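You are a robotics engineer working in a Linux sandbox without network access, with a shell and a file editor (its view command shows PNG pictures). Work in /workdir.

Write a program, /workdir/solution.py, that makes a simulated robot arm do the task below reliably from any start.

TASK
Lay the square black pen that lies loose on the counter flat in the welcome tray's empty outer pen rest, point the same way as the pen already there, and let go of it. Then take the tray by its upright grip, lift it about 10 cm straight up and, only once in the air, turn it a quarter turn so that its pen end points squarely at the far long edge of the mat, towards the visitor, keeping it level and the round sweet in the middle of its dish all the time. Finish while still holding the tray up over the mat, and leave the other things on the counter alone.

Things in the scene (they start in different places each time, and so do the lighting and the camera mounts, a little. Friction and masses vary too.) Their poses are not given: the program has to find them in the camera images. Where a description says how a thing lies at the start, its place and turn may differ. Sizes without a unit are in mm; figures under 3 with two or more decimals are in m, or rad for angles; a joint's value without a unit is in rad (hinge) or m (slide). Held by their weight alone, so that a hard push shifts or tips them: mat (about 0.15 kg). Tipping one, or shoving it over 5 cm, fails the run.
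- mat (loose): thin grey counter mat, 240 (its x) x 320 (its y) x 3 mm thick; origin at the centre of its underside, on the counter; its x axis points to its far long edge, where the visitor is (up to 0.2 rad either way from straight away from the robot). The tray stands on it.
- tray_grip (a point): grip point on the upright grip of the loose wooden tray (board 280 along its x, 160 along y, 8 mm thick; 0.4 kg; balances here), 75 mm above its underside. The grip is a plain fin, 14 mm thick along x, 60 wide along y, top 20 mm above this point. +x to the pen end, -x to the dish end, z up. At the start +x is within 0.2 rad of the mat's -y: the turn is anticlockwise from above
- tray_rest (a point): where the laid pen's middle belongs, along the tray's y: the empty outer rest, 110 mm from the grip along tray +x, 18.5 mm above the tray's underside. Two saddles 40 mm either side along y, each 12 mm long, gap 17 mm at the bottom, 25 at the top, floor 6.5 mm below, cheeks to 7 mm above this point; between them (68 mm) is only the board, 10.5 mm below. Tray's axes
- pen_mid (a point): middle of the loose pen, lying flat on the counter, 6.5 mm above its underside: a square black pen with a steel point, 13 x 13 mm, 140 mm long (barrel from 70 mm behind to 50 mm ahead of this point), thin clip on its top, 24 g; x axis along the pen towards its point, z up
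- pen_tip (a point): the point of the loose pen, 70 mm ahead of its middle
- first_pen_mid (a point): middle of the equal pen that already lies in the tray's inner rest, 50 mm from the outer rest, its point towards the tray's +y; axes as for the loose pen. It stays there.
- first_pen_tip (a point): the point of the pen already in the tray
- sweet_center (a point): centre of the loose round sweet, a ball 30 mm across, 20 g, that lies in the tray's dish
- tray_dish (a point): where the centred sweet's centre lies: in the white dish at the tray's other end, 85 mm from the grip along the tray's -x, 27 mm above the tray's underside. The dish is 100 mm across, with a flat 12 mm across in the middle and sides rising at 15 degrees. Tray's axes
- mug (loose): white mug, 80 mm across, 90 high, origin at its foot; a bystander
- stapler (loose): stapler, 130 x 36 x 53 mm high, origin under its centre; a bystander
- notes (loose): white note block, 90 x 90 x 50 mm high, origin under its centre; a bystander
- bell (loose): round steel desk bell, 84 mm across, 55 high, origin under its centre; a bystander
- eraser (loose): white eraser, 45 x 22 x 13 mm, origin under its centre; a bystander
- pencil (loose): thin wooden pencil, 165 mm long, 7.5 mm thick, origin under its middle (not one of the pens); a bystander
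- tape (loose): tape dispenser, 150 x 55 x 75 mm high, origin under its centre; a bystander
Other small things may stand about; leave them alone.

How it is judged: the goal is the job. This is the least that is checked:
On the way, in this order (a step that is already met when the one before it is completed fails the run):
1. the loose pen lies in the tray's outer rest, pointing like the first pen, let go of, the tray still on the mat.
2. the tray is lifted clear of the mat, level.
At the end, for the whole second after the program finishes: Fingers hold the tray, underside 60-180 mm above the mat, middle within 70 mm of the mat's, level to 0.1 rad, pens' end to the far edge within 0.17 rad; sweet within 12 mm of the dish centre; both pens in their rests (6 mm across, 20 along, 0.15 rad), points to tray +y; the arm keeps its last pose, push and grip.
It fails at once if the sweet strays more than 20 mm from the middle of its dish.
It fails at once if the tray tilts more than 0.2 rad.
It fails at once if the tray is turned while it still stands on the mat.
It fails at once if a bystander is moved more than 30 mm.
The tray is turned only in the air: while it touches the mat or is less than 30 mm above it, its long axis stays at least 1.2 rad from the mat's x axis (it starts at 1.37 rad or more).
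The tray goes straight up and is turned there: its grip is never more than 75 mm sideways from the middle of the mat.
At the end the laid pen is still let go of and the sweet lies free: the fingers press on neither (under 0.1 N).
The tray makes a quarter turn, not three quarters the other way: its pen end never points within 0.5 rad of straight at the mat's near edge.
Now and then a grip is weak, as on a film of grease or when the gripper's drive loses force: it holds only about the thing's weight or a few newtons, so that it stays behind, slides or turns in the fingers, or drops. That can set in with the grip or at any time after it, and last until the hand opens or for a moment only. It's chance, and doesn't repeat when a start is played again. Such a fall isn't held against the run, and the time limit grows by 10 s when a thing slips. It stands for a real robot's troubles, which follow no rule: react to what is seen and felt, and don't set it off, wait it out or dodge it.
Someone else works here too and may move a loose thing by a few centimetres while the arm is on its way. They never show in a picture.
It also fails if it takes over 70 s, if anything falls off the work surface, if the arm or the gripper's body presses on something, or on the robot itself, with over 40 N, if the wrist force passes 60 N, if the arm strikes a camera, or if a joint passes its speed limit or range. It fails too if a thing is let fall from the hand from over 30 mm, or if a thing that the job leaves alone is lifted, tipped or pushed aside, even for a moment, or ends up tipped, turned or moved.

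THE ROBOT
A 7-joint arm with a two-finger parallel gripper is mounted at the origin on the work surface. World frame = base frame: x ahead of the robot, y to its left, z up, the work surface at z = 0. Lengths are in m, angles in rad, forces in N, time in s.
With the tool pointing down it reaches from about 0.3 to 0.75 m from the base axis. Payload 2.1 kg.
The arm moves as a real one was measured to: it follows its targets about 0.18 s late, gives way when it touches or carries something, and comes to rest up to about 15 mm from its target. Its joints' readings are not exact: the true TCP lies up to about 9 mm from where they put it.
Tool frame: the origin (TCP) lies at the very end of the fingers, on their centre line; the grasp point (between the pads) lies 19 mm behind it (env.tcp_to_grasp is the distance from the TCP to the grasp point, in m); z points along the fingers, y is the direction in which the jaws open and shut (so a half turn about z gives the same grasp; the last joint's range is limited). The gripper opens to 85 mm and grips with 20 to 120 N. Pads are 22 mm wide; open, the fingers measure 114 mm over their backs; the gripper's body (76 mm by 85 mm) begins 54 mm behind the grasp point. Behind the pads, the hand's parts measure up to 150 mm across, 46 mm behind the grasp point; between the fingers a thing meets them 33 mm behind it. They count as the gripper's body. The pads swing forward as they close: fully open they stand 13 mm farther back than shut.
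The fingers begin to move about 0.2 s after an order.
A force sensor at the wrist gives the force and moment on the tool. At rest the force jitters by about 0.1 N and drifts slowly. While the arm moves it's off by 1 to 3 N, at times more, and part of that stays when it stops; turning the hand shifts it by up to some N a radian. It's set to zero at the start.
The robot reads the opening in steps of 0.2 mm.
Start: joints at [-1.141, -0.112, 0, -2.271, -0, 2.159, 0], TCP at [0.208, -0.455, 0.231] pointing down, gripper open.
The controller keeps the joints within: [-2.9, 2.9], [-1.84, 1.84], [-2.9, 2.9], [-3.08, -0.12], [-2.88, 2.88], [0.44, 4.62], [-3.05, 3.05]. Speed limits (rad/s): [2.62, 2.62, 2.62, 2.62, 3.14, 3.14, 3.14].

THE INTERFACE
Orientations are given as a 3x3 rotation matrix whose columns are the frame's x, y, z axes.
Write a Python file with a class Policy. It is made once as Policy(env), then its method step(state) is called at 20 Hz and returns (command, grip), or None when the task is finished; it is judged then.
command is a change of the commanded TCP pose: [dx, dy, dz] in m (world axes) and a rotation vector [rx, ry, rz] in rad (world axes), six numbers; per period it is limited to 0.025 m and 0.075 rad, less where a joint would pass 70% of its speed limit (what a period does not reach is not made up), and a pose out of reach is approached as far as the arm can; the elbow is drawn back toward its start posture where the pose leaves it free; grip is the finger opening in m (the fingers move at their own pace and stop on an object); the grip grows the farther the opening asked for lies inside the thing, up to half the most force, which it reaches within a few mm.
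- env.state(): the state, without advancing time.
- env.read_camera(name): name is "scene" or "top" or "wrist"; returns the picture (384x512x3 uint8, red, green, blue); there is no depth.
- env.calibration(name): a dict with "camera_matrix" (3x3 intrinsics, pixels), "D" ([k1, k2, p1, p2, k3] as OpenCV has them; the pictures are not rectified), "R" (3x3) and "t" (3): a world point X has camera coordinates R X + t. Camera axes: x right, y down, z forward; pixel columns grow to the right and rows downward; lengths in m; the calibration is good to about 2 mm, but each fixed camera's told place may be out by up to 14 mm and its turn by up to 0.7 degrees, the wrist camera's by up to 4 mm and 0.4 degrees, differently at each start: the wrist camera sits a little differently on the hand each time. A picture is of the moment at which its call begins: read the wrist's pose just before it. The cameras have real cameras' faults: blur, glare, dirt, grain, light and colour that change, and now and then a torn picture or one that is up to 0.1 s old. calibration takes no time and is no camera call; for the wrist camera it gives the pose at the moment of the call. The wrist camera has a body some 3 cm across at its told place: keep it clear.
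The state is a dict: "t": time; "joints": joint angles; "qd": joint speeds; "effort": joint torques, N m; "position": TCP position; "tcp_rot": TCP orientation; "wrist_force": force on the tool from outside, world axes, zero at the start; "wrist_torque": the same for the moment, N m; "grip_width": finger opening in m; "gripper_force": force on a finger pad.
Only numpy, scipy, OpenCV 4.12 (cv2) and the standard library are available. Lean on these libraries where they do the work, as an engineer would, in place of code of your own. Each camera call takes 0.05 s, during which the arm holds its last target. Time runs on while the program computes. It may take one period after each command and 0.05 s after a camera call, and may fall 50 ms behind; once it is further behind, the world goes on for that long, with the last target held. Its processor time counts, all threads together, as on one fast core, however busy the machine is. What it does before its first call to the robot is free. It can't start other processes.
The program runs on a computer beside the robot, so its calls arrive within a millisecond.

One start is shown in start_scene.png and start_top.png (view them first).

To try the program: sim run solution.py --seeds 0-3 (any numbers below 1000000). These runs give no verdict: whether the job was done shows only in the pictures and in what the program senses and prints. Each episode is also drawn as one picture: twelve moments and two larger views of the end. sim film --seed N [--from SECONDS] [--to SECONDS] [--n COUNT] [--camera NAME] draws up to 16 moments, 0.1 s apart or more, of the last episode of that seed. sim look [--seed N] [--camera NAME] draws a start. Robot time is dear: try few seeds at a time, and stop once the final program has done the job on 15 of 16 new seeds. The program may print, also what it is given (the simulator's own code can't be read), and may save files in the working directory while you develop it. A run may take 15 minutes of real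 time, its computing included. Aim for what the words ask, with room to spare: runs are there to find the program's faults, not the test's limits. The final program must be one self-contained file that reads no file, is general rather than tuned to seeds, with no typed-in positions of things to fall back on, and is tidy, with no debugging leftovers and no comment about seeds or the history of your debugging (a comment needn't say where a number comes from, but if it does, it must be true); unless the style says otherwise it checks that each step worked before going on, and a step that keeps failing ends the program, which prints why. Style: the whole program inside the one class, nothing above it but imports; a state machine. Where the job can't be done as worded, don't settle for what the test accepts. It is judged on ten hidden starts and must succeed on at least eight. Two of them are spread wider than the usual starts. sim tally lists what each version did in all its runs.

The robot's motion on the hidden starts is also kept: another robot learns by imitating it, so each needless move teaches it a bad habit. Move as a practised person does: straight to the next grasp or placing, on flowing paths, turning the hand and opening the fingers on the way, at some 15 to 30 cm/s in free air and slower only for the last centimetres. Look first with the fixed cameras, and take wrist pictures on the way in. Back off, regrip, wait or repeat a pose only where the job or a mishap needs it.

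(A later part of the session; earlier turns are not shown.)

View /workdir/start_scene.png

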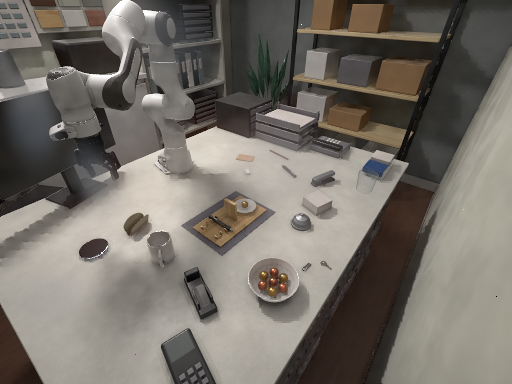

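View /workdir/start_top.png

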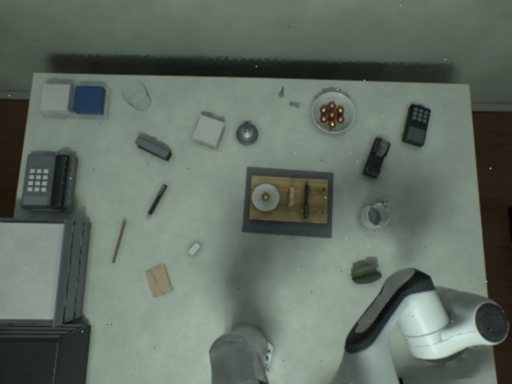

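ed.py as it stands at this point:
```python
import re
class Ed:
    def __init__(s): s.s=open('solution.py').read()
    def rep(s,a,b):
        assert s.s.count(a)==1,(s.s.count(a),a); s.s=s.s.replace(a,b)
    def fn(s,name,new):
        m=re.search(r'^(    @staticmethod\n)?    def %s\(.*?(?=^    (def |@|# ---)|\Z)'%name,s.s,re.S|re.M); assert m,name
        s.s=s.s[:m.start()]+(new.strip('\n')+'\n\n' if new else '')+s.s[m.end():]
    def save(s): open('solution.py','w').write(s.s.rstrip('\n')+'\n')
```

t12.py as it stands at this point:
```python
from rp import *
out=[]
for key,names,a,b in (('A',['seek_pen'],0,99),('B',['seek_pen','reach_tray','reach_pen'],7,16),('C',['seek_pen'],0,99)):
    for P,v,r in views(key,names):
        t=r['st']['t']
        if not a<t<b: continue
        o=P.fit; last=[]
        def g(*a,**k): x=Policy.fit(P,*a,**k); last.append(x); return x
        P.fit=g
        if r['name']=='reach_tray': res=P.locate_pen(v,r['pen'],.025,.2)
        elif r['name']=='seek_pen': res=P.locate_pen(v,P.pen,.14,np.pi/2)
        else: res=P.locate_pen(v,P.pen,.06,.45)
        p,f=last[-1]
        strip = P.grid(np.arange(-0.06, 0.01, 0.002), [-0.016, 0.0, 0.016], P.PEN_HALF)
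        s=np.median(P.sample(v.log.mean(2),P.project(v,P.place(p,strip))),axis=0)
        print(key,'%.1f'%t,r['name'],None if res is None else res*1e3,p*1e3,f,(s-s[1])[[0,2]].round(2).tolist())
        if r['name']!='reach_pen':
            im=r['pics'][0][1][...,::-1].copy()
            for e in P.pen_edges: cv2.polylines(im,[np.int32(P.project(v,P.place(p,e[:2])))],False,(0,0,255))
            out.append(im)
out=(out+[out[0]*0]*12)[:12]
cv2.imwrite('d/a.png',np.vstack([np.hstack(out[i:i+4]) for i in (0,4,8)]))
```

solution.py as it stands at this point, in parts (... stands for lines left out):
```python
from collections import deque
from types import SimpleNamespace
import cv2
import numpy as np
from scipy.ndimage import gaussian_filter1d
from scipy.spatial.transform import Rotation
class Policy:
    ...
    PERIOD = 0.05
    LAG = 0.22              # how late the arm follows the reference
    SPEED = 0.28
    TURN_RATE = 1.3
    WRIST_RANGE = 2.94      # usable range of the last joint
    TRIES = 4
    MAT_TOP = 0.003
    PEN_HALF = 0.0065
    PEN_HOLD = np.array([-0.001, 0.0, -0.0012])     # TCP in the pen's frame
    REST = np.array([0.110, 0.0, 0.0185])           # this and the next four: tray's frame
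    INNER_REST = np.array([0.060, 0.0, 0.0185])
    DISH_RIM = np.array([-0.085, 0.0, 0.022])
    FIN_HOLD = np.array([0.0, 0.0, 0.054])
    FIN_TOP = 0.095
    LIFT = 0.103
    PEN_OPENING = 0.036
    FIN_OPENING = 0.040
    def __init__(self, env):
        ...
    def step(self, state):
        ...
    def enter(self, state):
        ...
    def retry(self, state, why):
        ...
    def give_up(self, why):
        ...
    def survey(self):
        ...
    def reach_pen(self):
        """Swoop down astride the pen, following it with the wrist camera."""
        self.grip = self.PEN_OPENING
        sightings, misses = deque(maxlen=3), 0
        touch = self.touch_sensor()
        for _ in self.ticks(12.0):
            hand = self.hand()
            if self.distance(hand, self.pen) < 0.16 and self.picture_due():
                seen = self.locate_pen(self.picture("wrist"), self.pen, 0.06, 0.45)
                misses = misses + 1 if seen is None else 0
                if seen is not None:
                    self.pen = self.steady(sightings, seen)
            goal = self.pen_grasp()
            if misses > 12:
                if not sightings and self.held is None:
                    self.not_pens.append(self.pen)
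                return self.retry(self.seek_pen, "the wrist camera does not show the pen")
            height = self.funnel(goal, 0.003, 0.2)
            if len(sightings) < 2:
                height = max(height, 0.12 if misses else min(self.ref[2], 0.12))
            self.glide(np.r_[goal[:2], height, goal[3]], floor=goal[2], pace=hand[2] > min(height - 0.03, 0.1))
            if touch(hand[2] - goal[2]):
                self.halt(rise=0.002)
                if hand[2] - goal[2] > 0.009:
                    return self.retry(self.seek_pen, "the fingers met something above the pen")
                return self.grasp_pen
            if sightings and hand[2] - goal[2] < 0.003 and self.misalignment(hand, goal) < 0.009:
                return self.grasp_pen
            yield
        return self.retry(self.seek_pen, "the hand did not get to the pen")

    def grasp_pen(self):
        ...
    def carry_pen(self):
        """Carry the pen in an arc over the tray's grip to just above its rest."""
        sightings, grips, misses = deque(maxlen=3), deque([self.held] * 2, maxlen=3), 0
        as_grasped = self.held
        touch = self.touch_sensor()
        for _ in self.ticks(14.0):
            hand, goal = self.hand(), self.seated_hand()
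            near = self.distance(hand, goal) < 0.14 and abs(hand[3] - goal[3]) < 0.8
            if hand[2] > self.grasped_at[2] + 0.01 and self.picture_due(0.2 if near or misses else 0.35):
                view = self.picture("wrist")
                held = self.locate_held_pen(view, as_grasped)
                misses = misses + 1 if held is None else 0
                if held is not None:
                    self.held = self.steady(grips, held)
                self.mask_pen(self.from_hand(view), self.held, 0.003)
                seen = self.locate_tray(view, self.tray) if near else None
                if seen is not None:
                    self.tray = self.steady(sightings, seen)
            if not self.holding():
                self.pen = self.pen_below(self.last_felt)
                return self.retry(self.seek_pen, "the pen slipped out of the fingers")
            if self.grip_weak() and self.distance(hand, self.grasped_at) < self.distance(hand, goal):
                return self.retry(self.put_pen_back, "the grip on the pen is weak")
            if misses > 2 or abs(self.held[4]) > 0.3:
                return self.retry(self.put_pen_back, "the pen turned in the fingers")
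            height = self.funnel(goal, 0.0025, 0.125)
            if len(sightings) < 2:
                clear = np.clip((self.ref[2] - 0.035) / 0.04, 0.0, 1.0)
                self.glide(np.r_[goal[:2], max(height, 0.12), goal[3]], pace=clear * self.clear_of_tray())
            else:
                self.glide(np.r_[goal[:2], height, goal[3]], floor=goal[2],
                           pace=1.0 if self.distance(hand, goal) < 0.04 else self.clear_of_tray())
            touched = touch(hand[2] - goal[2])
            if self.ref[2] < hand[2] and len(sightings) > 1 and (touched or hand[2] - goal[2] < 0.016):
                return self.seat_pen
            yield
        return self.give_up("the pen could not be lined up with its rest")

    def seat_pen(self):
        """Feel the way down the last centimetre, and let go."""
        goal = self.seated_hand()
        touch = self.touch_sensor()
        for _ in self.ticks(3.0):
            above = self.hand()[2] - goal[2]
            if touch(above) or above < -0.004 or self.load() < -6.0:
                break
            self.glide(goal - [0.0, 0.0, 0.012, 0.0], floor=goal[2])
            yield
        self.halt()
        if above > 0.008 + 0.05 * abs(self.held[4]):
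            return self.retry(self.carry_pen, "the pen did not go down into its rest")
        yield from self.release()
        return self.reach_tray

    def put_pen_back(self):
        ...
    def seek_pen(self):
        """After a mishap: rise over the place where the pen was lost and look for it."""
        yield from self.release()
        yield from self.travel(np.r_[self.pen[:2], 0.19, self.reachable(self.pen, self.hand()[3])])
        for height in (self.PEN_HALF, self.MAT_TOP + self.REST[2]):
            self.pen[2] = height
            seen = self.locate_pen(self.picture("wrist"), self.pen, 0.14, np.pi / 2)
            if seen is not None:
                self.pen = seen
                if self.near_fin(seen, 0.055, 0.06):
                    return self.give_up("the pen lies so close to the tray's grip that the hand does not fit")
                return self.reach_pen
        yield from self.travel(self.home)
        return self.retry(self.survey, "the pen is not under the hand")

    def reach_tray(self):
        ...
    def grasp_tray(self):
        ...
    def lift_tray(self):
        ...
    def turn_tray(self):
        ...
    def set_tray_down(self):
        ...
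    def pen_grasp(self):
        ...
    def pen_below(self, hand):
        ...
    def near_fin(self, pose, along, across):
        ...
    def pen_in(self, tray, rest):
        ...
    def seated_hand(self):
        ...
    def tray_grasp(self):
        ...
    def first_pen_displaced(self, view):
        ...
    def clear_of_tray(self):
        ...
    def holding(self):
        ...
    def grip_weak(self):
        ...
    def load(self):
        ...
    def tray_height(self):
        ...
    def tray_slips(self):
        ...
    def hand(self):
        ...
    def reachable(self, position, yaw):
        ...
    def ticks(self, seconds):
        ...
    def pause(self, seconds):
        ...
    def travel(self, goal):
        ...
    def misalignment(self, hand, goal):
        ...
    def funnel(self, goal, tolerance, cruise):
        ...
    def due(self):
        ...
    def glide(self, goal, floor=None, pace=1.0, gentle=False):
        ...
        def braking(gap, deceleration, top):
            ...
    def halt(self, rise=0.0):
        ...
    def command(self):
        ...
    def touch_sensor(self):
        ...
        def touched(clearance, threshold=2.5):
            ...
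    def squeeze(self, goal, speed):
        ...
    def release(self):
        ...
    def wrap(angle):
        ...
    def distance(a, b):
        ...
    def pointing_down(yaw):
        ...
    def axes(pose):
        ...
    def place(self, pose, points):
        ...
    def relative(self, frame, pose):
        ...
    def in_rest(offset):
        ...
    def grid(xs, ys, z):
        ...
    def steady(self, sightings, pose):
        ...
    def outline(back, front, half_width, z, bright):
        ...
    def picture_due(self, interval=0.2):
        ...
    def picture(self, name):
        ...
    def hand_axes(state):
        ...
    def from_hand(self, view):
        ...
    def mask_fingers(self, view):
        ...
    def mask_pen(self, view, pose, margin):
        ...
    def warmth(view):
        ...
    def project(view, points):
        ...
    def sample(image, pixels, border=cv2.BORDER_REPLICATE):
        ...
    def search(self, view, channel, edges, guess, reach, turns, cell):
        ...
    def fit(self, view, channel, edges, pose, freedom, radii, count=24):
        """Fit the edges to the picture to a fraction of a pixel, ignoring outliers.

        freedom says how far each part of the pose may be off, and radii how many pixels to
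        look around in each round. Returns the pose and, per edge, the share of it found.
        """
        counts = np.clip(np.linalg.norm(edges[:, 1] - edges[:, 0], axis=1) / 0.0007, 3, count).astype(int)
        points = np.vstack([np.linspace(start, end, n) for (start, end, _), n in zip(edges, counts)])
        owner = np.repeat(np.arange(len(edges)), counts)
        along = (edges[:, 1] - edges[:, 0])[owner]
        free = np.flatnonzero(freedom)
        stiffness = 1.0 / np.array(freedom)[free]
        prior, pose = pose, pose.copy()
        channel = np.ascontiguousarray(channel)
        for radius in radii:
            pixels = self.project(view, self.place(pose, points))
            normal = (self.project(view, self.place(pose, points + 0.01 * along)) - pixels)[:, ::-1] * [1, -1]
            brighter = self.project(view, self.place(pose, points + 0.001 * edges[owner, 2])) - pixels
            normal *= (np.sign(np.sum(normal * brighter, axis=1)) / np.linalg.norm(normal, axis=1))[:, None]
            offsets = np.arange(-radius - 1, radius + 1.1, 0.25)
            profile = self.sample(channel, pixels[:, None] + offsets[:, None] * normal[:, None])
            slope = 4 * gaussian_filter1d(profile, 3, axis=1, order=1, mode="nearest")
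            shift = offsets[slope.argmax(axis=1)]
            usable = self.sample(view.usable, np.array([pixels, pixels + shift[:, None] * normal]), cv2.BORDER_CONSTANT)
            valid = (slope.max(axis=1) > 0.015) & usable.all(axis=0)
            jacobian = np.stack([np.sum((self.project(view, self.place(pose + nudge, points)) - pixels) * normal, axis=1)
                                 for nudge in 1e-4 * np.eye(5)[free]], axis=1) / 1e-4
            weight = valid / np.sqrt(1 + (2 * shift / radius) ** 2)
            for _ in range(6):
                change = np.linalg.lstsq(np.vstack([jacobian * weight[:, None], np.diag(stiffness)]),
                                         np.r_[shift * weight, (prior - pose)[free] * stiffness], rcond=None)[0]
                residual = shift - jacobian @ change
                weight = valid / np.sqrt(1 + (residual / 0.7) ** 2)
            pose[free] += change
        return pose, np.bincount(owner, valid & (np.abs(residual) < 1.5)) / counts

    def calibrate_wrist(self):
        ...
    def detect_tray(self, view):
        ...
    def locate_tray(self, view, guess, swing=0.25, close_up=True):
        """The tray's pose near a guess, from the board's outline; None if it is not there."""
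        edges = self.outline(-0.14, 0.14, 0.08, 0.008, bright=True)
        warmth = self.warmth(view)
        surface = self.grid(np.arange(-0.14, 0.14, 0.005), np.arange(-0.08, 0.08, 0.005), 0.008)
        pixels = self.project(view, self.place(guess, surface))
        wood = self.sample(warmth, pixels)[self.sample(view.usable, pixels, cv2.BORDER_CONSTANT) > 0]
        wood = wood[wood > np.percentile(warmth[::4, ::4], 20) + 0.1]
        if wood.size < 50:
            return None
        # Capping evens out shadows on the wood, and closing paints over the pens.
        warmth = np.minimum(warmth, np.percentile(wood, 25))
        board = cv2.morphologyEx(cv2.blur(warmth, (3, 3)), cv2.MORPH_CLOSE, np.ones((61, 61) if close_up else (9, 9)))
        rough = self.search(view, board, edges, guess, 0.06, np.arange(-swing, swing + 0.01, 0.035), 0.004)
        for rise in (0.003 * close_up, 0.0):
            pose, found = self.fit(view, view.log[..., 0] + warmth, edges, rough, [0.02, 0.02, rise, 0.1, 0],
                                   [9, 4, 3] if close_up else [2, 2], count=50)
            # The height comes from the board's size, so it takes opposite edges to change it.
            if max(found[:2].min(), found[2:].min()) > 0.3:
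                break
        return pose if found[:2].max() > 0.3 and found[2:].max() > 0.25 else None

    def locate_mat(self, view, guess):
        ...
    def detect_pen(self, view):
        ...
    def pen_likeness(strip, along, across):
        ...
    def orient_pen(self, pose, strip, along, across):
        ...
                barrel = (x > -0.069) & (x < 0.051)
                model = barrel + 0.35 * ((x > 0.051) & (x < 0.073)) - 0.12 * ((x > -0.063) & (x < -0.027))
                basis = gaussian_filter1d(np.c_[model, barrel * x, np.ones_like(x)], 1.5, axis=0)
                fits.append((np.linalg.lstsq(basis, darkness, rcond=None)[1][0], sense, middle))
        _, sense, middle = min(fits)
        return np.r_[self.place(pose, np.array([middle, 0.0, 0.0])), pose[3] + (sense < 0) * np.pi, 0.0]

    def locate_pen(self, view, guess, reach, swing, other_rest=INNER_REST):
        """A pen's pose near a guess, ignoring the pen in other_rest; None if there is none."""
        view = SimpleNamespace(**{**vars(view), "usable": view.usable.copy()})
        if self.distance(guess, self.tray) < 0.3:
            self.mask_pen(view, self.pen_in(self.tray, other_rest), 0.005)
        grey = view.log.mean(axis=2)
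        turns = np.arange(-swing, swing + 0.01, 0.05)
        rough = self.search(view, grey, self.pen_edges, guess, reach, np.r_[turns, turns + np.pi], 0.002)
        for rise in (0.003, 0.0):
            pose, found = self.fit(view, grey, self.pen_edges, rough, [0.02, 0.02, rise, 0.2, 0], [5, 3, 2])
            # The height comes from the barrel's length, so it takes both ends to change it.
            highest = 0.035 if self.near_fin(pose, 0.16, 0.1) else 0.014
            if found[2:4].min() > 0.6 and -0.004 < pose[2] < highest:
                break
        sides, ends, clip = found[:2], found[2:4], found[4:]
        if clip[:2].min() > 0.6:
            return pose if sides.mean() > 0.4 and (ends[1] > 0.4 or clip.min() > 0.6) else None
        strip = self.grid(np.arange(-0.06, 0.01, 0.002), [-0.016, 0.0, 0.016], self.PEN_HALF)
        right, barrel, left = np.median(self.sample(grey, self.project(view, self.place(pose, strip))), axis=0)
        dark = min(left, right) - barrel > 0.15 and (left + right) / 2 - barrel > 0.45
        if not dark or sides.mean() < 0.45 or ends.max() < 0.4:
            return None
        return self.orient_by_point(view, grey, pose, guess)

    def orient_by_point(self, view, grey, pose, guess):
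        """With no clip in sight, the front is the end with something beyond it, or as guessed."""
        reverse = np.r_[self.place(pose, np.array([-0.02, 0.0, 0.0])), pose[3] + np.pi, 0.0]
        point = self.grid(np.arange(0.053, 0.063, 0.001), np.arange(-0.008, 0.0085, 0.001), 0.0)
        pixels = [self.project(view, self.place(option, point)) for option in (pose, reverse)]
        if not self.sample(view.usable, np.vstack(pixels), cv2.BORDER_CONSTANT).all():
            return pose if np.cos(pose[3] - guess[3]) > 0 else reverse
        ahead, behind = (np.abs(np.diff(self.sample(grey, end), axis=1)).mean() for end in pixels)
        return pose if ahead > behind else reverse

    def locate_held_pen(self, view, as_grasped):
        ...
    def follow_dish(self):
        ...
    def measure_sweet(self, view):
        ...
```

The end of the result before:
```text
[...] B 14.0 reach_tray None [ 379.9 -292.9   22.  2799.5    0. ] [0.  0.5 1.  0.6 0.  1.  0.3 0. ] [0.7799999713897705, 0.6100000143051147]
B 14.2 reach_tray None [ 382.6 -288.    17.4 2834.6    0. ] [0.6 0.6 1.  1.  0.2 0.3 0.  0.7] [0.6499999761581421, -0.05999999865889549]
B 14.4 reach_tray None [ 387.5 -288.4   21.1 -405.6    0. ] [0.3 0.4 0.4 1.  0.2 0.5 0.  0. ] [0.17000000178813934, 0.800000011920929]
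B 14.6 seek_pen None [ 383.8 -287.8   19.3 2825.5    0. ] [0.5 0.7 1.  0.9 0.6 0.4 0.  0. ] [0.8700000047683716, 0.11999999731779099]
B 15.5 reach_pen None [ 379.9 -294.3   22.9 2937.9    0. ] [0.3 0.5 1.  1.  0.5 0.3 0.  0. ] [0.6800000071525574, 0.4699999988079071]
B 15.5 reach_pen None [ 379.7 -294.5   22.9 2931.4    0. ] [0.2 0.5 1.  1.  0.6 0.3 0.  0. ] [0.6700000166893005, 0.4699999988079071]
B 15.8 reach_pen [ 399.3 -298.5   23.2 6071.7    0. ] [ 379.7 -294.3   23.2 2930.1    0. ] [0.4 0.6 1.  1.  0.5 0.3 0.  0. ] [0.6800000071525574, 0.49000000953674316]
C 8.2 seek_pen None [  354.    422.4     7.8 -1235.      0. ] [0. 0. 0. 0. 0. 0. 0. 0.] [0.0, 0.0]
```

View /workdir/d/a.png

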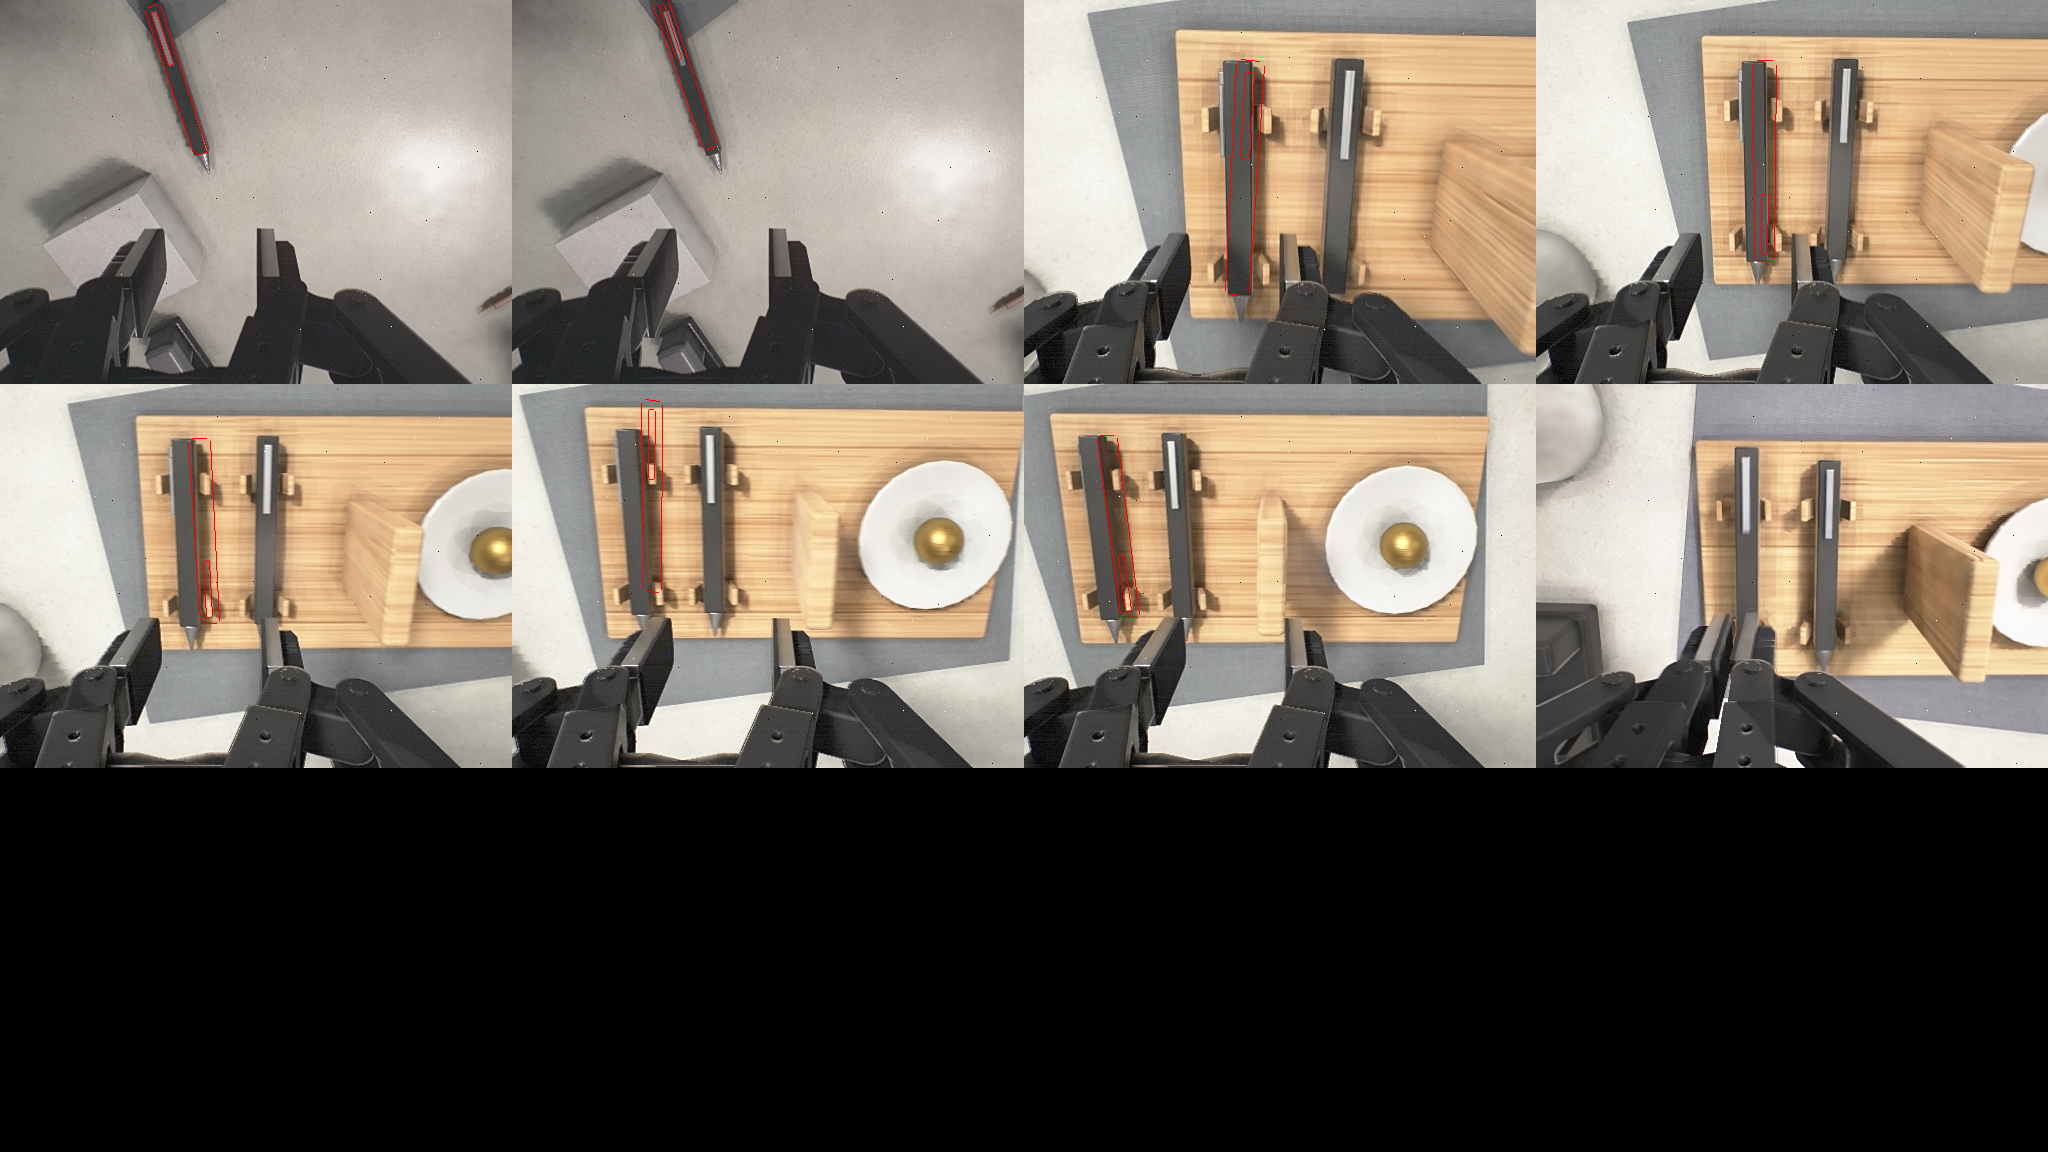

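```bash
cd /workdir; cat > e6.py <<'E'
from ed import Ed
e=Ed()
e.fn('locate_pen','''
    def locate_pen(self, view, guess, reach, swing, other_rest=INNER_REST):
        """A pen's pose near a guess, ignoring the pen in other_rest; None if there is none."""
        view = SimpleNamespace(**{**vars(view), "usable": view.usable.copy()})
        if self.distance(guess, self.tray) < 0.3:
            self.mask_pen(view, self.pen_in(self.tray, other_rest), 0.005)
        grey = view.log.mean(axis=2)
        turns = np.arange(-swing, swing + 0.01, 0.05)
        pose, found = self.match_pen(view, grey, self.pen_edges, guess, reach, np.r_[turns, turns + np.pi])
        if found[:2].mean() > 0.4 and found[2:4].max() > 0.4 and found[4:6].min() > 0.7:
            return pose
        # A pen that has been dropped may lie on its side, with no clip on top.
        pose, found = self.match_pen(view, grey, self.pen_edges[:4], guess, reach, turns)
        strip = self.grid(np.arange(-0.06, 0.01, 0.002), [-0.016, 0.0, 0.016], self.PEN_HALF)
        right, barrel, left = np.median(self.sample(grey, self.project(view, self.place(pose, strip))), axis=0)
        dark = min(left, right) - barrel > 0.15 and (left + right) / 2 - barrel > 0.45
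        if dark and found[:2].mean() > 0.45 and found[2:4].max() > 0.4:
            return self.orient_by_point(view, grey, pose)
        return None

    def match_pen(self, view, grey, edges, guess, reach, turns):
        rough = self.search(view, grey, edges, guess, reach, turns, 0.002)
        highest = 0.035 if self.near_fin(rough, 0.16, 0.1) else 0.014
        for rise in (0.003, 0.0):
            pose, found = self.fit(view, grey, edges, rough, [0.02, 0.02, rise, 0.2, 0], [5, 3, 2])
            # The height comes from the barrel's length, so it takes both ends to change it.
            if found[2:4].min() > 0.6 and -0.004 < pose[2] < highest:
                break
        return pose, found
''')
e.rep("def orient_by_point(self, view, grey, pose, guess):","def orient_by_point(self, view, grey, pose):")
e.rep("With no clip in sight, the front is the end with something beyond it, or as guessed.","Turn a barrel's pose round if the steel point shows beyond its other end.")
e.rep("return pose if np.cos(pose[3] - guess[3]) > 0 else reverse","return pose")
e.rep("return pose if ahead > behind else reverse","return reverse if behind > 1.3 * ahead else pose")
e.rep("self.glide(goal - [0.0, 0.0, 0.012, 0.0], floor=goal[2])","self.glide(goal - [0.0, 0.0, 0.012, 0.0], floor=goal[2] + 0.003)")
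e.rep("""floor=goal[2],
                           pace=1.0 if""","""floor=goal[2] + 0.003,
                           pace=1.0 if""")
e.save()
E
python3 e6.py; python3 t12.py | cut -c1-125; python3 mkdev.py; cat dev.py fault_tail.py > fault.py; (sim run fault.py --seeds 9; sim run fault.py --seeds 11) | tee o.txt; python3 sm.py $(grep KEY o.txt | awk '{print $2}'); sed -n 1,470p solution.py
```

```text
A 8.3 seek_pen [ 605.8  143.6    6.3 1361.3    0. ] [ 605.8  143.6    6.3 1361.3    0. ] [0.4 0.9 1.  0.  1.  1.  1.  0. ] [0
A 8.3 seek_pen [ 606.   143.7    6.3 1362.8    0. ] [ 606.   143.7    6.3 1362.8    0. ] [0.7 0.9 1.  0.  1.  1.  1.  0. ] [0
B 7.5 reach_pen [ 497.2  111.1   10.6 -899.3    0. ] [ 497.2  111.1   10.6 -899.3    0. ] [1.  0.9 1.  1. ] [0.88999998569488
B 7.7 reach_pen [ 497.3  111.5   11.3 -897.8    0. ] [ 497.3  111.5   11.3 -897.8    0. ] [1.  0.7 0.6 1. ] [0.88999998569488
B 7.9 reach_pen [ 497.2  110.7   10.1 -895.7    0. ] [ 497.2  110.7   10.1 -895.7    0. ] [1. 1. 1. 1.] [0.8799999952316284, 
B 8.1 reach_pen [ 496.8  109.2    7.6 -895.     0. ] [ 496.8  109.2    7.6 -895.     0. ] [1. 1. 1. 1.] [0.8999999761581421, 
B 8.3 reach_pen [ 495.9  109.     7.  -893.6    0. ] [ 495.9  109.     7.  -893.6    0. ] [1. 1. 1. 1.] [0.9200000166893005, 
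B 8.5 reach_pen [ 495.1  109.5    7.6 -893.5    0. ] [ 495.1  109.5    7.6 -893.5    0. ] [1. 1. 1. 1.] [0.9800000190734863, 
B 8.7 reach_pen [ 494.5  109.8    7.5 -895.     0. ] [ 494.5  109.8    7.5 -895.     0. ] [1.  0.8 1.  1. ] [1.0, 0.540000021
B 8.9 reach_pen None [ 493.   111.3    7.6 -892.7    0. ] [0.9 0.9 0.  0.3] [1.0099999904632568, 0.5199999809265137]
B 9.1 reach_pen [ 491.4  113.1    7.6 5389.8    0. ] [ 491.4  113.1    7.6 5389.8    0. ] [0.8 0.9 0.  0.6] [0.99000000953674
B 13.8 reach_tray [ 396.8 -304.8   20.7 -329.9    0. ] [ 396.8 -304.8   20.7 -329.9    0. ] [1. 1. 1. 1.] [0.6899999976158142
B 14.0 reach_tray None [ 397.  -304.8   21.3 -388.4    0. ] [0.5 0.3 0.9 1. ] [0.5899999737739563, 0.6600000262260437]
B 14.2 reach_tray [ 397.6 -305.3   21.4 -343.8    0. ] [ 397.6 -305.3   21.4 -343.8    0. ] [0.8 1.  1.  0.9] [0.620000004768
B 14.4 reach_tray [ 405.5 -296.    21.1 -345.     0. ] [ 405.5 -296.    21.1 -345.     0. ] [0.5 0.9 0.  0.9] [0.180000007152
B 14.6 seek_pen [ 402.6 -294.7   19.6 -336.     0. ] [ 402.6 -294.7   19.6 -336.     0. ] [0.7 1.  1.  1. ] [0.21999999880790
B 15.5 reach_pen [ 397.3 -306.4   22.2 -332.5    0. ] [ 397.3 -306.4   22.2 -332.5    0. ] [0.8 1.  1.  1. ] [0.6399999856948
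B 15.5 reach_pen None [ 397.3 -307.2   21.5 -481.7    0. ] [0.4 0.3 1.  0.2] [0.6000000238418579, 0.6299999952316284]
B 15.8 reach_pen [ 397.1 -306.5   22.4 -337.4    0. ] [ 397.1 -306.5   22.4 -337.4    0. ] [0.8 0.9 1.  1. ] [0.6399999856948
C 8.2 seek_pen None [  354.    422.4     7.8 -1235.      0. ] [0. 0. 0. 0.] [0.0, 0.0]
seed 9: ran (25.8 s, 0.15 s of it while the program computed)
  peaks (forces smoothed over 0.04 s; joint_speed as a share of its limit): {'wrist_N': 5.83, 'joint_speed': 0.37}; upsets: ['pen was moved 22 mm at 3.4 s']
  printed:
    KEY 47730
    7.1 s: the pen slipped out of the fingers; trying again
    10.7 s: the grip on the pen is weak; trying again
    24.4 s: done
    survey@0.0 reach_pen@0.0 grasp_pen@5.3 carry_pen@5.8 seek_pen@7.1 reach_pen@8.3 grasp_pen@9.9 carry_pen@10.5 put_pen_back@10.7 seek_pen@11.3 reach_pen@12.4 grasp_pen@14.1 carry_pen@14.6 seat_pen@17.1 reach_tray@17.9 grasp_tray@20.2 lift_tray@20.9 turn_tray@21.9 end@24.4
seed 9 drawn, picture: /workdir/pics/film_52_9.png
1 run
seed 11: ran (17.4 s)
  peaks (forces smoothed over 0.04 s; joint_speed as a share of its limit): {'wrist_N': 5.86, 'joint_speed': 0.38}
  printed:
    KEY 38704
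    16.1 s: done
    survey@0.0 reach_pen@0.0 grasp_pen@4.3 carry_pen@4.8 seat_pen@8.5 reach_tray@9.2 grasp_tray@11.4 lift_tray@12.2 turn_tray@13.2 end@16.1
seed 11 drawn, picture: /workdir/pics/film_53_11.png
1 run
47730 ['1/31', '0/16', '0/12'] F reach_p 3 grasp_p 3 carry_p 3 put_pen 3 seat_pe 5 lift_tr 6 turn_tr 5 end 4 | laid [ 2.1  1.9 -0.1  3.8] held [ -1.3   1.6 144.4] dish -0.4 [ 1.1 13.6] sweet [3.1] q7 1.77
38704 ['1/10', '0/17', '0/13'] F carry_p 3 seat_pe 4 lift_tr 6 turn_tr 5 end 4 | laid [ 3.4  0.5 -0.7  8. ] held [ 0.5  1.6 48.6] dish -0.9 [ 1. 12.] sweet [3.2] q7 1.89
from collections import deque
from types import SimpleNamespace

import cv2
import numpy as np
from scipy.ndimage import gaussian_filter1d
from scipy.spatial.transform import Rotation


class Policy:
    """Lays the loose pen in the tray's outer rest, then lifts the tray and turns it.

    A state machine: each state is a generator that yields once per control period and
    returns the next state, or None when the program ends.

    A pose is [x, y, z, yaw, pitch]. The hand points down, and its yaw is the heading of
    the tool's x axis. The "hand frame" is the tool frame with z turned upwards.
    """

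    PERIOD = 0.05
    LAG = 0.22              # how late the arm follows the reference
    SPEED = 0.28
    TURN_RATE = 1.3
    WRIST_RANGE = 2.94      # usable range of the last joint
    TRIES = 4

    MAT_TOP = 0.003
    PEN_HALF = 0.0065
    PEN_HOLD = np.array([-0.001, 0.0, -0.0012])     # TCP in the pen's frame
    REST = np.array([0.110, 0.0, 0.0185])           # this and the next four: tray's frame
    INNER_REST = np.array([0.060, 0.0, 0.0185])
    DISH_RIM = np.array([-0.085, 0.0, 0.022])
    FIN_HOLD = np.array([0.0, 0.0, 0.054])
    FIN_TOP = 0.095
    LIFT = 0.103
    PEN_OPENING = 0.036
    FIN_OPENING = 0.040

    def __init__(self, env):
        self.env = env
        self.now = env.state()
        self.home = self.hand()
        self.ref = self.hand()
        self.velocity = np.zeros(4)
        self.trail = deque([np.r_[self.now["t"], self.ref]], maxlen=12)
        self.sent_position = self.now["position"].copy()
        self.sent_rotation = Rotation.from_matrix(self.now["tcp_rot"])
        self.trim = np.zeros(6)
        self.trimming = True
        self.dt = self.PERIOD
        self.grip = 0.085
        self.camera_shift = np.zeros(3)
        self.last_picture = -1.0
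        self.failures = {}
        self.not_pens = []
        self.pen = self.tray = self.mat = self.surveyed_tray = None
        self.held = self.dish = self.dish_at_grasp = None       # in the hand frame
        self.grasped_at = self.last_felt = self.hand()
        self.unloaded_force = 0.0
        self.loads = deque(maxlen=5)
        self.pad_forces = deque(maxlen=3)
        self.pen_edges = np.vstack([self.outline(-0.070, 0.050, 0.0062, self.PEN_HALF, bright=False),
                                    self.outline(-0.065, -0.025, 0.002, 0.008, bright=True)])
        self.enter(self.survey)

    def step(self, state):
        self.now = state
        self.pad_forces.append(state["gripper_force"])
        if self.holding() and state["gripper_force"] > 0.5:
            self.last_felt = self.hand()
        self.dt = np.clip(state["t"] - self.trail[-1][0], self.PERIOD, 2 * self.PERIOD)
        while self.running is not None:
            try:
                next(self.running)
                return self.command(), self.grip
            except StopIteration as finished:
                self.enter(finished.value)
        return None

    def enter(self, state):
        self.trimming = True
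        self.running = state() if state else None

    def retry(self, state, why):
        """The state to go on with after a failure; None if it has happened too often."""
        self.failures[why] = self.failures.get(why, 0) + 1
        if self.failures[why] >= self.TRIES:
            return self.give_up(why)
        print(f"{self.now['t']:.1f} s: {why}; trying again")
        return state

    def give_up(self, why):
        print(f"{self.now['t']:.1f} s: giving up: {why}")

    # ------------------------------------------------------------------ states

    def survey(self):
        """Find the tray, the mat and the pen from above, before moving."""
        if self.now["grip_width"] > 0.084:
            self.calibrate_wrist()
        top = self.picture("top")
        self.tray = self.surveyed_tray = self.detect_tray(top)
        if self.tray is not None:
            self.mat = self.locate_mat(top, np.r_[self.tray[:2], 0.0, self.tray[3] + np.pi / 2, 0.0])
            self.pen = self.detect_pen(top)
            if self.pen is None:
                self.pen = self.detect_pen(self.picture("scene"))
        for name in ("tray", "mat", "pen"):
            if getattr(self, name) is None:
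                yield from self.pause(0.3)
                return self.retry(self.survey, f"the fixed cameras do not show the {name}")
        return self.reach_pen

    def reach_pen(self):
        """Swoop down astride the pen, following it with the wrist camera."""
        self.grip = self.PEN_OPENING
        sightings, misses = deque(maxlen=3), 0
        touch = self.touch_sensor()
        for _ in self.ticks(12.0):
            hand = self.hand()
            if self.distance(hand, self.pen) < 0.16 and self.picture_due():
                seen = self.locate_pen(self.picture("wrist"), self.pen, 0.06, 0.45)
                misses = misses + 1 if seen is None else 0
                if seen is not None:
                    self.pen = self.steady(sightings, seen)
            goal = self.pen_grasp()
            if misses > 12:
                if not sightings and self.held is None:
                    self.not_pens.append(self.pen)
                return self.retry(self.seek_pen, "the wrist camera does not show the pen")
            height = self.funnel(goal, 0.003, 0.2)
            if len(sightings) < 2:
                height = max(height, 0.12 if misses else min(self.ref[2], 0.12))
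            self.glide(np.r_[goal[:2], height, goal[3]], floor=goal[2], pace=hand[2] > min(height - 0.03, 0.1))
            if touch(hand[2] - goal[2]):
                self.halt(rise=0.002)
                if hand[2] - goal[2] > 0.009:
                    return self.retry(self.seek_pen, "the fingers met something above the pen")
                return self.grasp_pen
            if sightings and hand[2] - goal[2] < 0.003 and self.misalignment(hand, goal) < 0.009:
                return self.grasp_pen
            yield
        return self.retry(self.seek_pen, "the hand did not get to the pen")

    def grasp_pen(self):
        if not (yield from self.squeeze(self.pen_grasp(), 0.12)):
            return self.retry(self.seek_pen, "the fingers did not close on the pen")
        self.held = self.relative(np.r_[self.hand(), 0.0], self.pen) * [1, 0, 1, 0, 0]
        return self.carry_pen

    def carry_pen(self):
        """Carry the pen in an arc over the tray's grip to just above its rest."""
        sightings, grips, misses = deque(maxlen=3), deque([self.held] * 2, maxlen=3), 0
        as_grasped = self.held
        touch = self.touch_sensor()
        for _ in self.ticks(14.0):
            hand, goal = self.hand(), self.seated_hand()
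            near = self.distance(hand, goal) < 0.14 and abs(hand[3] - goal[3]) < 0.8
            if hand[2] > self.grasped_at[2] + 0.01 and self.picture_due(0.2 if near or misses else 0.35):
                view = self.picture("wrist")
                held = self.locate_held_pen(view, as_grasped)
                misses = misses + 1 if held is None else 0
                if held is not None:
                    self.held = self.steady(grips, held)
                self.mask_pen(self.from_hand(view), self.held, 0.003)
                seen = self.locate_tray(view, self.tray) if near else None
                if seen is not None:
                    self.tray = self.steady(sightings, seen)
            if not self.holding():
                self.pen = self.pen_below(self.last_felt)
                return self.retry(self.seek_pen, "the pen slipped out of the fingers")
            if self.grip_weak() and self.distance(hand, self.grasped_at) < self.distance(hand, goal):
                return self.retry(self.put_pen_back, "the grip on the pen is weak")
            if misses > 2 or abs(self.held[4]) > 0.3:
                return self.retry(self.put_pen_back, "the pen turned in the fingers")
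            height = self.funnel(goal, 0.0025, 0.125)
            if len(sightings) < 2:
                clear = np.clip((self.ref[2] - 0.035) / 0.04, 0.0, 1.0)
                self.glide(np.r_[goal[:2], max(height, 0.12), goal[3]], pace=clear * self.clear_of_tray())
            else:
                self.glide(np.r_[goal[:2], height, goal[3]], floor=goal[2] + 0.003,
                           pace=1.0 if self.distance(hand, goal) < 0.04 else self.clear_of_tray())
            touched = touch(hand[2] - goal[2])
            if self.ref[2] < hand[2] and len(sightings) > 1 and (touched or hand[2] - goal[2] < 0.016):
                return self.seat_pen
            yield
        return self.give_up("the pen could not be lined up with its rest")

    def seat_pen(self):
        """Feel the way down the last centimetre, and let go."""
        goal = self.seated_hand()
        touch = self.touch_sensor()
        for _ in self.ticks(3.0):
            above = self.hand()[2] - goal[2]
            if touch(above) or above < -0.004 or self.load() < -6.0:
                break
            self.glide(goal - [0.0, 0.0, 0.012, 0.0], floor=goal[2] + 0.003)
            yield
        self.halt()
        if above > 0.008 + 0.05 * abs(self.held[4]):
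            return self.retry(self.carry_pen, "the pen did not go down into its rest")
        yield from self.release()
        return self.reach_tray

    def put_pen_back(self):
        """Lay a badly held pen back where it came from, to grasp it anew."""
        goal = self.grasped_at
        for _ in self.ticks(9.0):
            hand = self.hand()
            down = hand[2] - goal[2] < 0.004 and self.ref[2] - goal[2] < 0.01
            if down or not self.holding() or self.load() < -10.0:
                break
            height = self.funnel(goal, 0.01, 0.17)
            self.glide(np.r_[goal[:2], height, goal[3]], floor=goal[2] + 0.06 * abs(np.sin(self.held[4])),
                       pace=self.clear_of_tray() or self.distance(hand, goal) < 0.03)
            yield
        self.halt()
        self.pen = self.pen_below(hand if self.holding() else self.last_felt)
        yield from self.release()
        return self.reach_pen if down else self.seek_pen

    def seek_pen(self):
        """After a mishap: rise over the place where the pen was lost and look for it."""
        yield from self.release()
        yield from self.travel(np.r_[self.pen[:2], 0.19, self.reachable(self.pen, self.hand()[3])])
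        for height in (self.PEN_HALF, self.MAT_TOP + self.REST[2]):
            self.pen[2] = height
            seen = self.locate_pen(self.picture("wrist"), self.pen, 0.14, np.pi / 2)
            if seen is not None:
                self.pen = seen
                if self.near_fin(seen, 0.055, 0.06):
                    return self.give_up("the pen lies so close to the tray's grip that the hand does not fit")
                return self.reach_pen
        yield from self.travel(self.home)
        return self.retry(self.survey, "the pen is not under the hand")

    def reach_tray(self):
        """Hop from the rest onto the tray's grip, checking the laid pen on the way."""
        sightings, doubts = deque(maxlen=3), 0
        touch = self.touch_sensor()
        clear = self.distance(self.hand(), self.tray) < 0.015
        checked = clear and self.hand()[2] < 0.12
        for _ in self.ticks(8.0):
            hand = self.hand()
            top = self.tray[2] + self.FIN_TOP
            clear = clear or hand[2] > top - 0.035
            if clear and self.picture_due():
                self.grip = self.FIN_OPENING
                view = self.picture("wrist")
                seen = self.locate_tray(view, self.tray)
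                if seen is not None:
                    self.tray = self.steady(sightings, seen)
                if seen is not None and not checked:
                    self.pen = self.pen_in(seen, self.REST)
                    pen = self.locate_pen(view, self.pen, 0.025, 0.2)
                    checked = pen is not None and self.in_rest(self.relative(self.pen, pen))
                    doubts += not checked
                    if self.dish is not None and self.first_pen_displaced(view):
                        return self.give_up("the tray's fall has shaken the first pen out of its rest")
                    if doubts > 4:
                        return self.retry(self.seek_pen, "the pen does not lie in its rest")
            goal = self.tray_grasp()
            if not clear:
                self.glide(np.r_[self.ref[:2], top + 0.035, self.ref[3]])
            elif not checked:
                self.glide(np.r_[goal[:2], top + 0.035, goal[3]])
            else:
                height = self.funnel(np.r_[goal[:2], top, goal[3]], 0.006, 0.035)
                self.glide(np.r_[goal[:2], height if height > top else goal[2], goal[3]], floor=goal[2] - 0.015)
            if touch(hand[2] - top, 5.0) and clear:
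                self.halt()
                yield from self.travel(np.r_[self.ref[:2], top + 0.05, self.ref[3]])
                return self.retry(self.reach_tray, "the fingers met the tray's grip")
            if sightings and hand[2] - goal[2] < 0.008 and self.misalignment(hand, goal) < 0.0025:
                return self.grasp_tray
            yield
        yield from self.travel(np.r_[self.ref[:2], 0.2, self.ref[3]])
        return self.retry(self.reach_tray, "the hand did not get to the tray's grip")

    def grasp_tray(self):
        if abs(self.tray[3] - self.surveyed_tray[3]) > 0.05:
            # The tray has been turned since the survey, so the mat may have been too.
            mat = self.locate_mat(self.picture("scene"), self.mat)
            self.mat = self.mat if mat is None else mat
        goal = self.tray_grasp()
        if not (yield from self.squeeze(goal, 0.06)):
            yield from self.release()
            yield from self.travel(self.ref + [0.0, 0.0, 0.09, 0.0])
            return self.retry(self.reach_tray, "the fingers did not close on the tray's grip")
        self.dish = self.relative(np.r_[self.hand(), 0.0], np.r_[self.place(self.tray, self.DISH_RIM), goal[3], 0.0])
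        self.follow_dish()
        self.dish_at_grasp = self.dish
        self.loads.clear()
        return self.lift_tray

    def lift_tray(self):
        for _ in self.ticks(5.0):
            if self.tray_slips():
                return self.retry(self.set_tray_down, "the tray slipped")
            if self.tray_height() > 0.075:
                return self.turn_tray
            self.glide(self.grasped_at + [0.0, 0.0, self.LIFT, 0.0], gentle=True)
            yield
        return self.retry(self.set_tray_down, "the tray did not come up")

    def turn_tray(self):
        """Turn the pen end to the mat's far edge; finish with the tray steady and the sweet centred."""
        goal = np.r_[self.grasped_at[:3] + [0.0, 0.0, self.LIFT], self.mat[3] + np.pi / 2]
        depths = deque(maxlen=10)
        for _ in self.ticks(8.0):
            if self.tray_slips():
                return self.retry(self.set_tray_down, "the tray slipped")
            there = abs(self.hand()[3] - goal[3]) < 0.02 and self.measure_sweet(self.follow_dish()) < 0.009
            depths.append(self.dish[2])
            if there and np.ptp(depths) < 0.0015:
                print(f"{self.now['t']:.1f} s: done")
                return None
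            self.glide(goal, gentle=True)
            yield
        return self.give_up("the tray did not come round with the sweet in the middle of its dish")

    def set_tray_down(self):
        """Bring a slipping tray down for a new grip, turning it back while it is in the air."""
        for _ in self.ticks(7.0):
            self.tray_slips()
            hand = self.hand()
            landed = self.tray_height() < 0.012 and (self.load() < 1.0 or self.tray_height() < -0.002)
            if landed or self.load() < -4.0 or not self.holding():
                break
            mat_level = hand[2] - self.tray_height()
            height = 0.055 if abs(hand[3] - self.grasped_at[3]) > 0.1 else -0.006
            self.glide(np.r_[self.grasped_at[:2], mat_level + height, self.grasped_at[3]],
                       floor=mat_level, gentle=True)
            yield
        self.halt()
        self.ref[3] = hand[3]
        self.tray = np.r_[self.tray[:3], hand[3] - np.pi / 2, 0.0]
        yield from self.release()
        return self.reach_tray

    # ------------------------------------------------------- goals and checks

    def pen_grasp(self):
        return np.r_[self.place(self.pen, self.PEN_HOLD), self.reachable(self.pen, self.pen[3])]

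    def pen_below(self, hand):
        """Where the held pen comes to lie when the hand loses it at the given pose."""
        return np.r_[self.place(np.r_[hand, 0.0], self.held[:3])[:2], self.pen[2], hand[3], 0.0]

    def near_fin(self, pose, along, across):
        return bool(np.all(np.abs(self.relative(self.tray, pose)[:2]) < [along, across]))

    def pen_in(self, tray, rest):
        return np.r_[self.place(tray, rest), tray[3] + np.pi / 2, 0.0]

    def seated_hand(self):
        """The hand's pose when the held pen lies in the outer rest."""
        return self.pen_in(self.tray, self.REST - [0.0, self.held[0], self.held[2]])[:4]

    def tray_grasp(self):
        return np.r_[self.place(self.tray, self.FIN_HOLD), self.tray[3] + np.pi / 2]

    def first_pen_displaced(self, view):
        rest = self.pen_in(self.tray, self.INNER_REST)
        pen = self.locate_pen(view, rest, 0.03, 0.45, other_rest=self.REST)
        return pen is not None and abs(self.relative(rest, pen)[3]) > 0.15

    def clear_of_tray(self):
        return self.distance(self.ref, self.tray) > 0.16 or self.ref[2] > self.FIN_TOP + 0.02

    def holding(self):
        return 0.008 < self.now["grip_width"] < 0.02

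    def grip_weak(self):
        return max(self.pad_forces) < 20.0

    def load(self):
        """The weight that the hand has taken up since the fingers last began to close."""
        return self.unloaded_force - self.now["wrist_force"][2]

    def tray_height(self):
        return self.now["position"][2] - self.grasped_at[2] + self.dish[2] - self.dish_at_grasp[2]

    def tray_slips(self):
        """Whether the grip is weak, the weight is gone, or the tray is seen to slide or swing."""
        if self.picture_due(0.25):
            self.follow_dish()
        if self.now["position"][2] > self.grasped_at[2] + 0.01:
            self.loads.append(self.load())
        weightless = len(self.loads) == self.loads.maxlen and max(self.loads) < 1.5
        moved = np.abs(self.dish - self.dish_at_grasp)
        slid = moved[2] > (0.013 if max(self.pad_forces) > 45.0 else 0.006)
        return not self.holding() or self.grip_weak() or weightless or slid or moved[4] > 0.07

    # ------------------------------------------------------------------ motion

    def hand(self):
        """Measured [x, y, z, yaw] of the hand, with the yaw unwound by the joints."""
        axes, joints = self.now["tcp_rot"], self.now["joints"]
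        wound = joints[0] + joints[2] - joints[6]
        return np.r_[self.now["position"], wound + self.wrap(np.arctan2(axes[1, 0], axes[0, 0]) - wound)]

    def reachable(self, position, yaw):
        """The hand's yaw nearest to the given heading that the last joint allows there."""
        hand = self.hand()
        bearing = np.arctan2(position[1], position[0])
        nearest = hand[3] + self.wrap(yaw - hand[3])
        # A hand that is almost there does not go round the other way for a small excess.
        almost = abs(nearest - hand[3]) < 2.0 and abs(nearest - bearing) < np.pi + 0.15
        yaw = nearest if almost else bearing + self.wrap(yaw - bearing)
        neutral = bearing + hand[3] + self.now["joints"][6] - np.arctan2(hand[1], hand[0])
        return np.clip(yaw, neutral - self.WRIST_RANGE, neutral + self.WRIST_RANGE)

    def ticks(self, seconds):
        end = self.now["t"] + seconds
        while self.now["t"] < end:
            yield

    def pause(self, seconds):
        self.velocity[:] = 0.0
        yield from self.ticks(seconds)

    def travel(self, goal):
        """Move to a pose in free air, gaining height first."""
        for _ in self.ticks(8.0):
            if np.linalg.norm((self.hand() - goal) * [1, 1, 1, 0.1]) < 0.015:
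                break
            self.glide(goal, pace=float(self.ref[2] > min(goal[2] - 0.01, 0.11)))
            yield

    def misalignment(self, hand, goal):
        """How far off the goal the hand is; the jaws' direction counts most."""
        along, across, _, yaw, _ = self.relative(np.r_[goal, 0.0], np.r_[hand, 0.0])
        return np.hypot(max(0.3 * abs(along), abs(along) - 0.008), across) + 0.06 * max(abs(yaw) - 0.025, 0.0)

    def funnel(self, goal, tolerance, cruise):
        """Height to aim for: the hand sinks towards the goal as it lines up with it."""
        gap = self.misalignment(self.hand() + self.ref - self.due(), goal)
        height = goal[2] + min(cruise, 0.5 * np.sqrt(max(gap - tolerance, 0.0)))
        return height if gap > 0.009 else min(height, self.ref[2])

    def due(self):
        """Where the hand should be by now, given that it follows the reference late."""
        times, *axes = np.array(self.trail).T
        return np.array([np.interp(self.now["t"] - self.LAG, times, axis) for axis in axes])

    def glide(self, goal, floor=None, pace=1.0, gentle=False):
        """Advance the reference towards a goal with limited speed and acceleration.

        pace scales the sideways and turning speeds; the descent slows to a creep at floor.
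        """
        def braking(gap, deceleration, top):
            ease = 0.14 * deceleration
            return min(top, np.sqrt(2 * deceleration * abs(gap) + ease ** 2) - ease)

        speed, rate, push, spin = (0.15, 1.0, 0.5, 1.4) if gentle else (self.SPEED, self.TURN_RATE, 0.8, 4.0)
        gap = goal - self.ref
        span = np.linalg.norm(gap[:2]) + 1e-9
        heading = gap[:2] / span
        radius = np.linalg.norm(self.ref[:2])
        outward = self.ref[:2] / radius
        # Long moves bow outwards, away from the robot's base.
        heading = heading + 0.6 * ((np.linalg.norm(goal[:2]) - radius) / span - heading @ outward) * outward
        heading /= np.linalg.norm(heading) + 1e-9
        duration = max(span / speed, abs(gap[3]) / rate)
        sink = speed if floor is None or gap[2] > 0 else min(speed, 0.02 + 4.0 * max(self.ref[2] - floor - 0.004, 0.0))
        wanted = np.r_[pace * heading * braking(span, 0.7 * push, min(speed, 1.3 * span / duration)),
                       np.sign(gap[2]) * braking(gap[2], 0.7 * push, sink),
                       pace * np.sign(gap[3]) * braking(gap[3], 0.7 * spin, min(rate, 1.3 * abs(gap[3]) / duration))]
        most = np.array([push, push, push, spin]) * self.dt
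```

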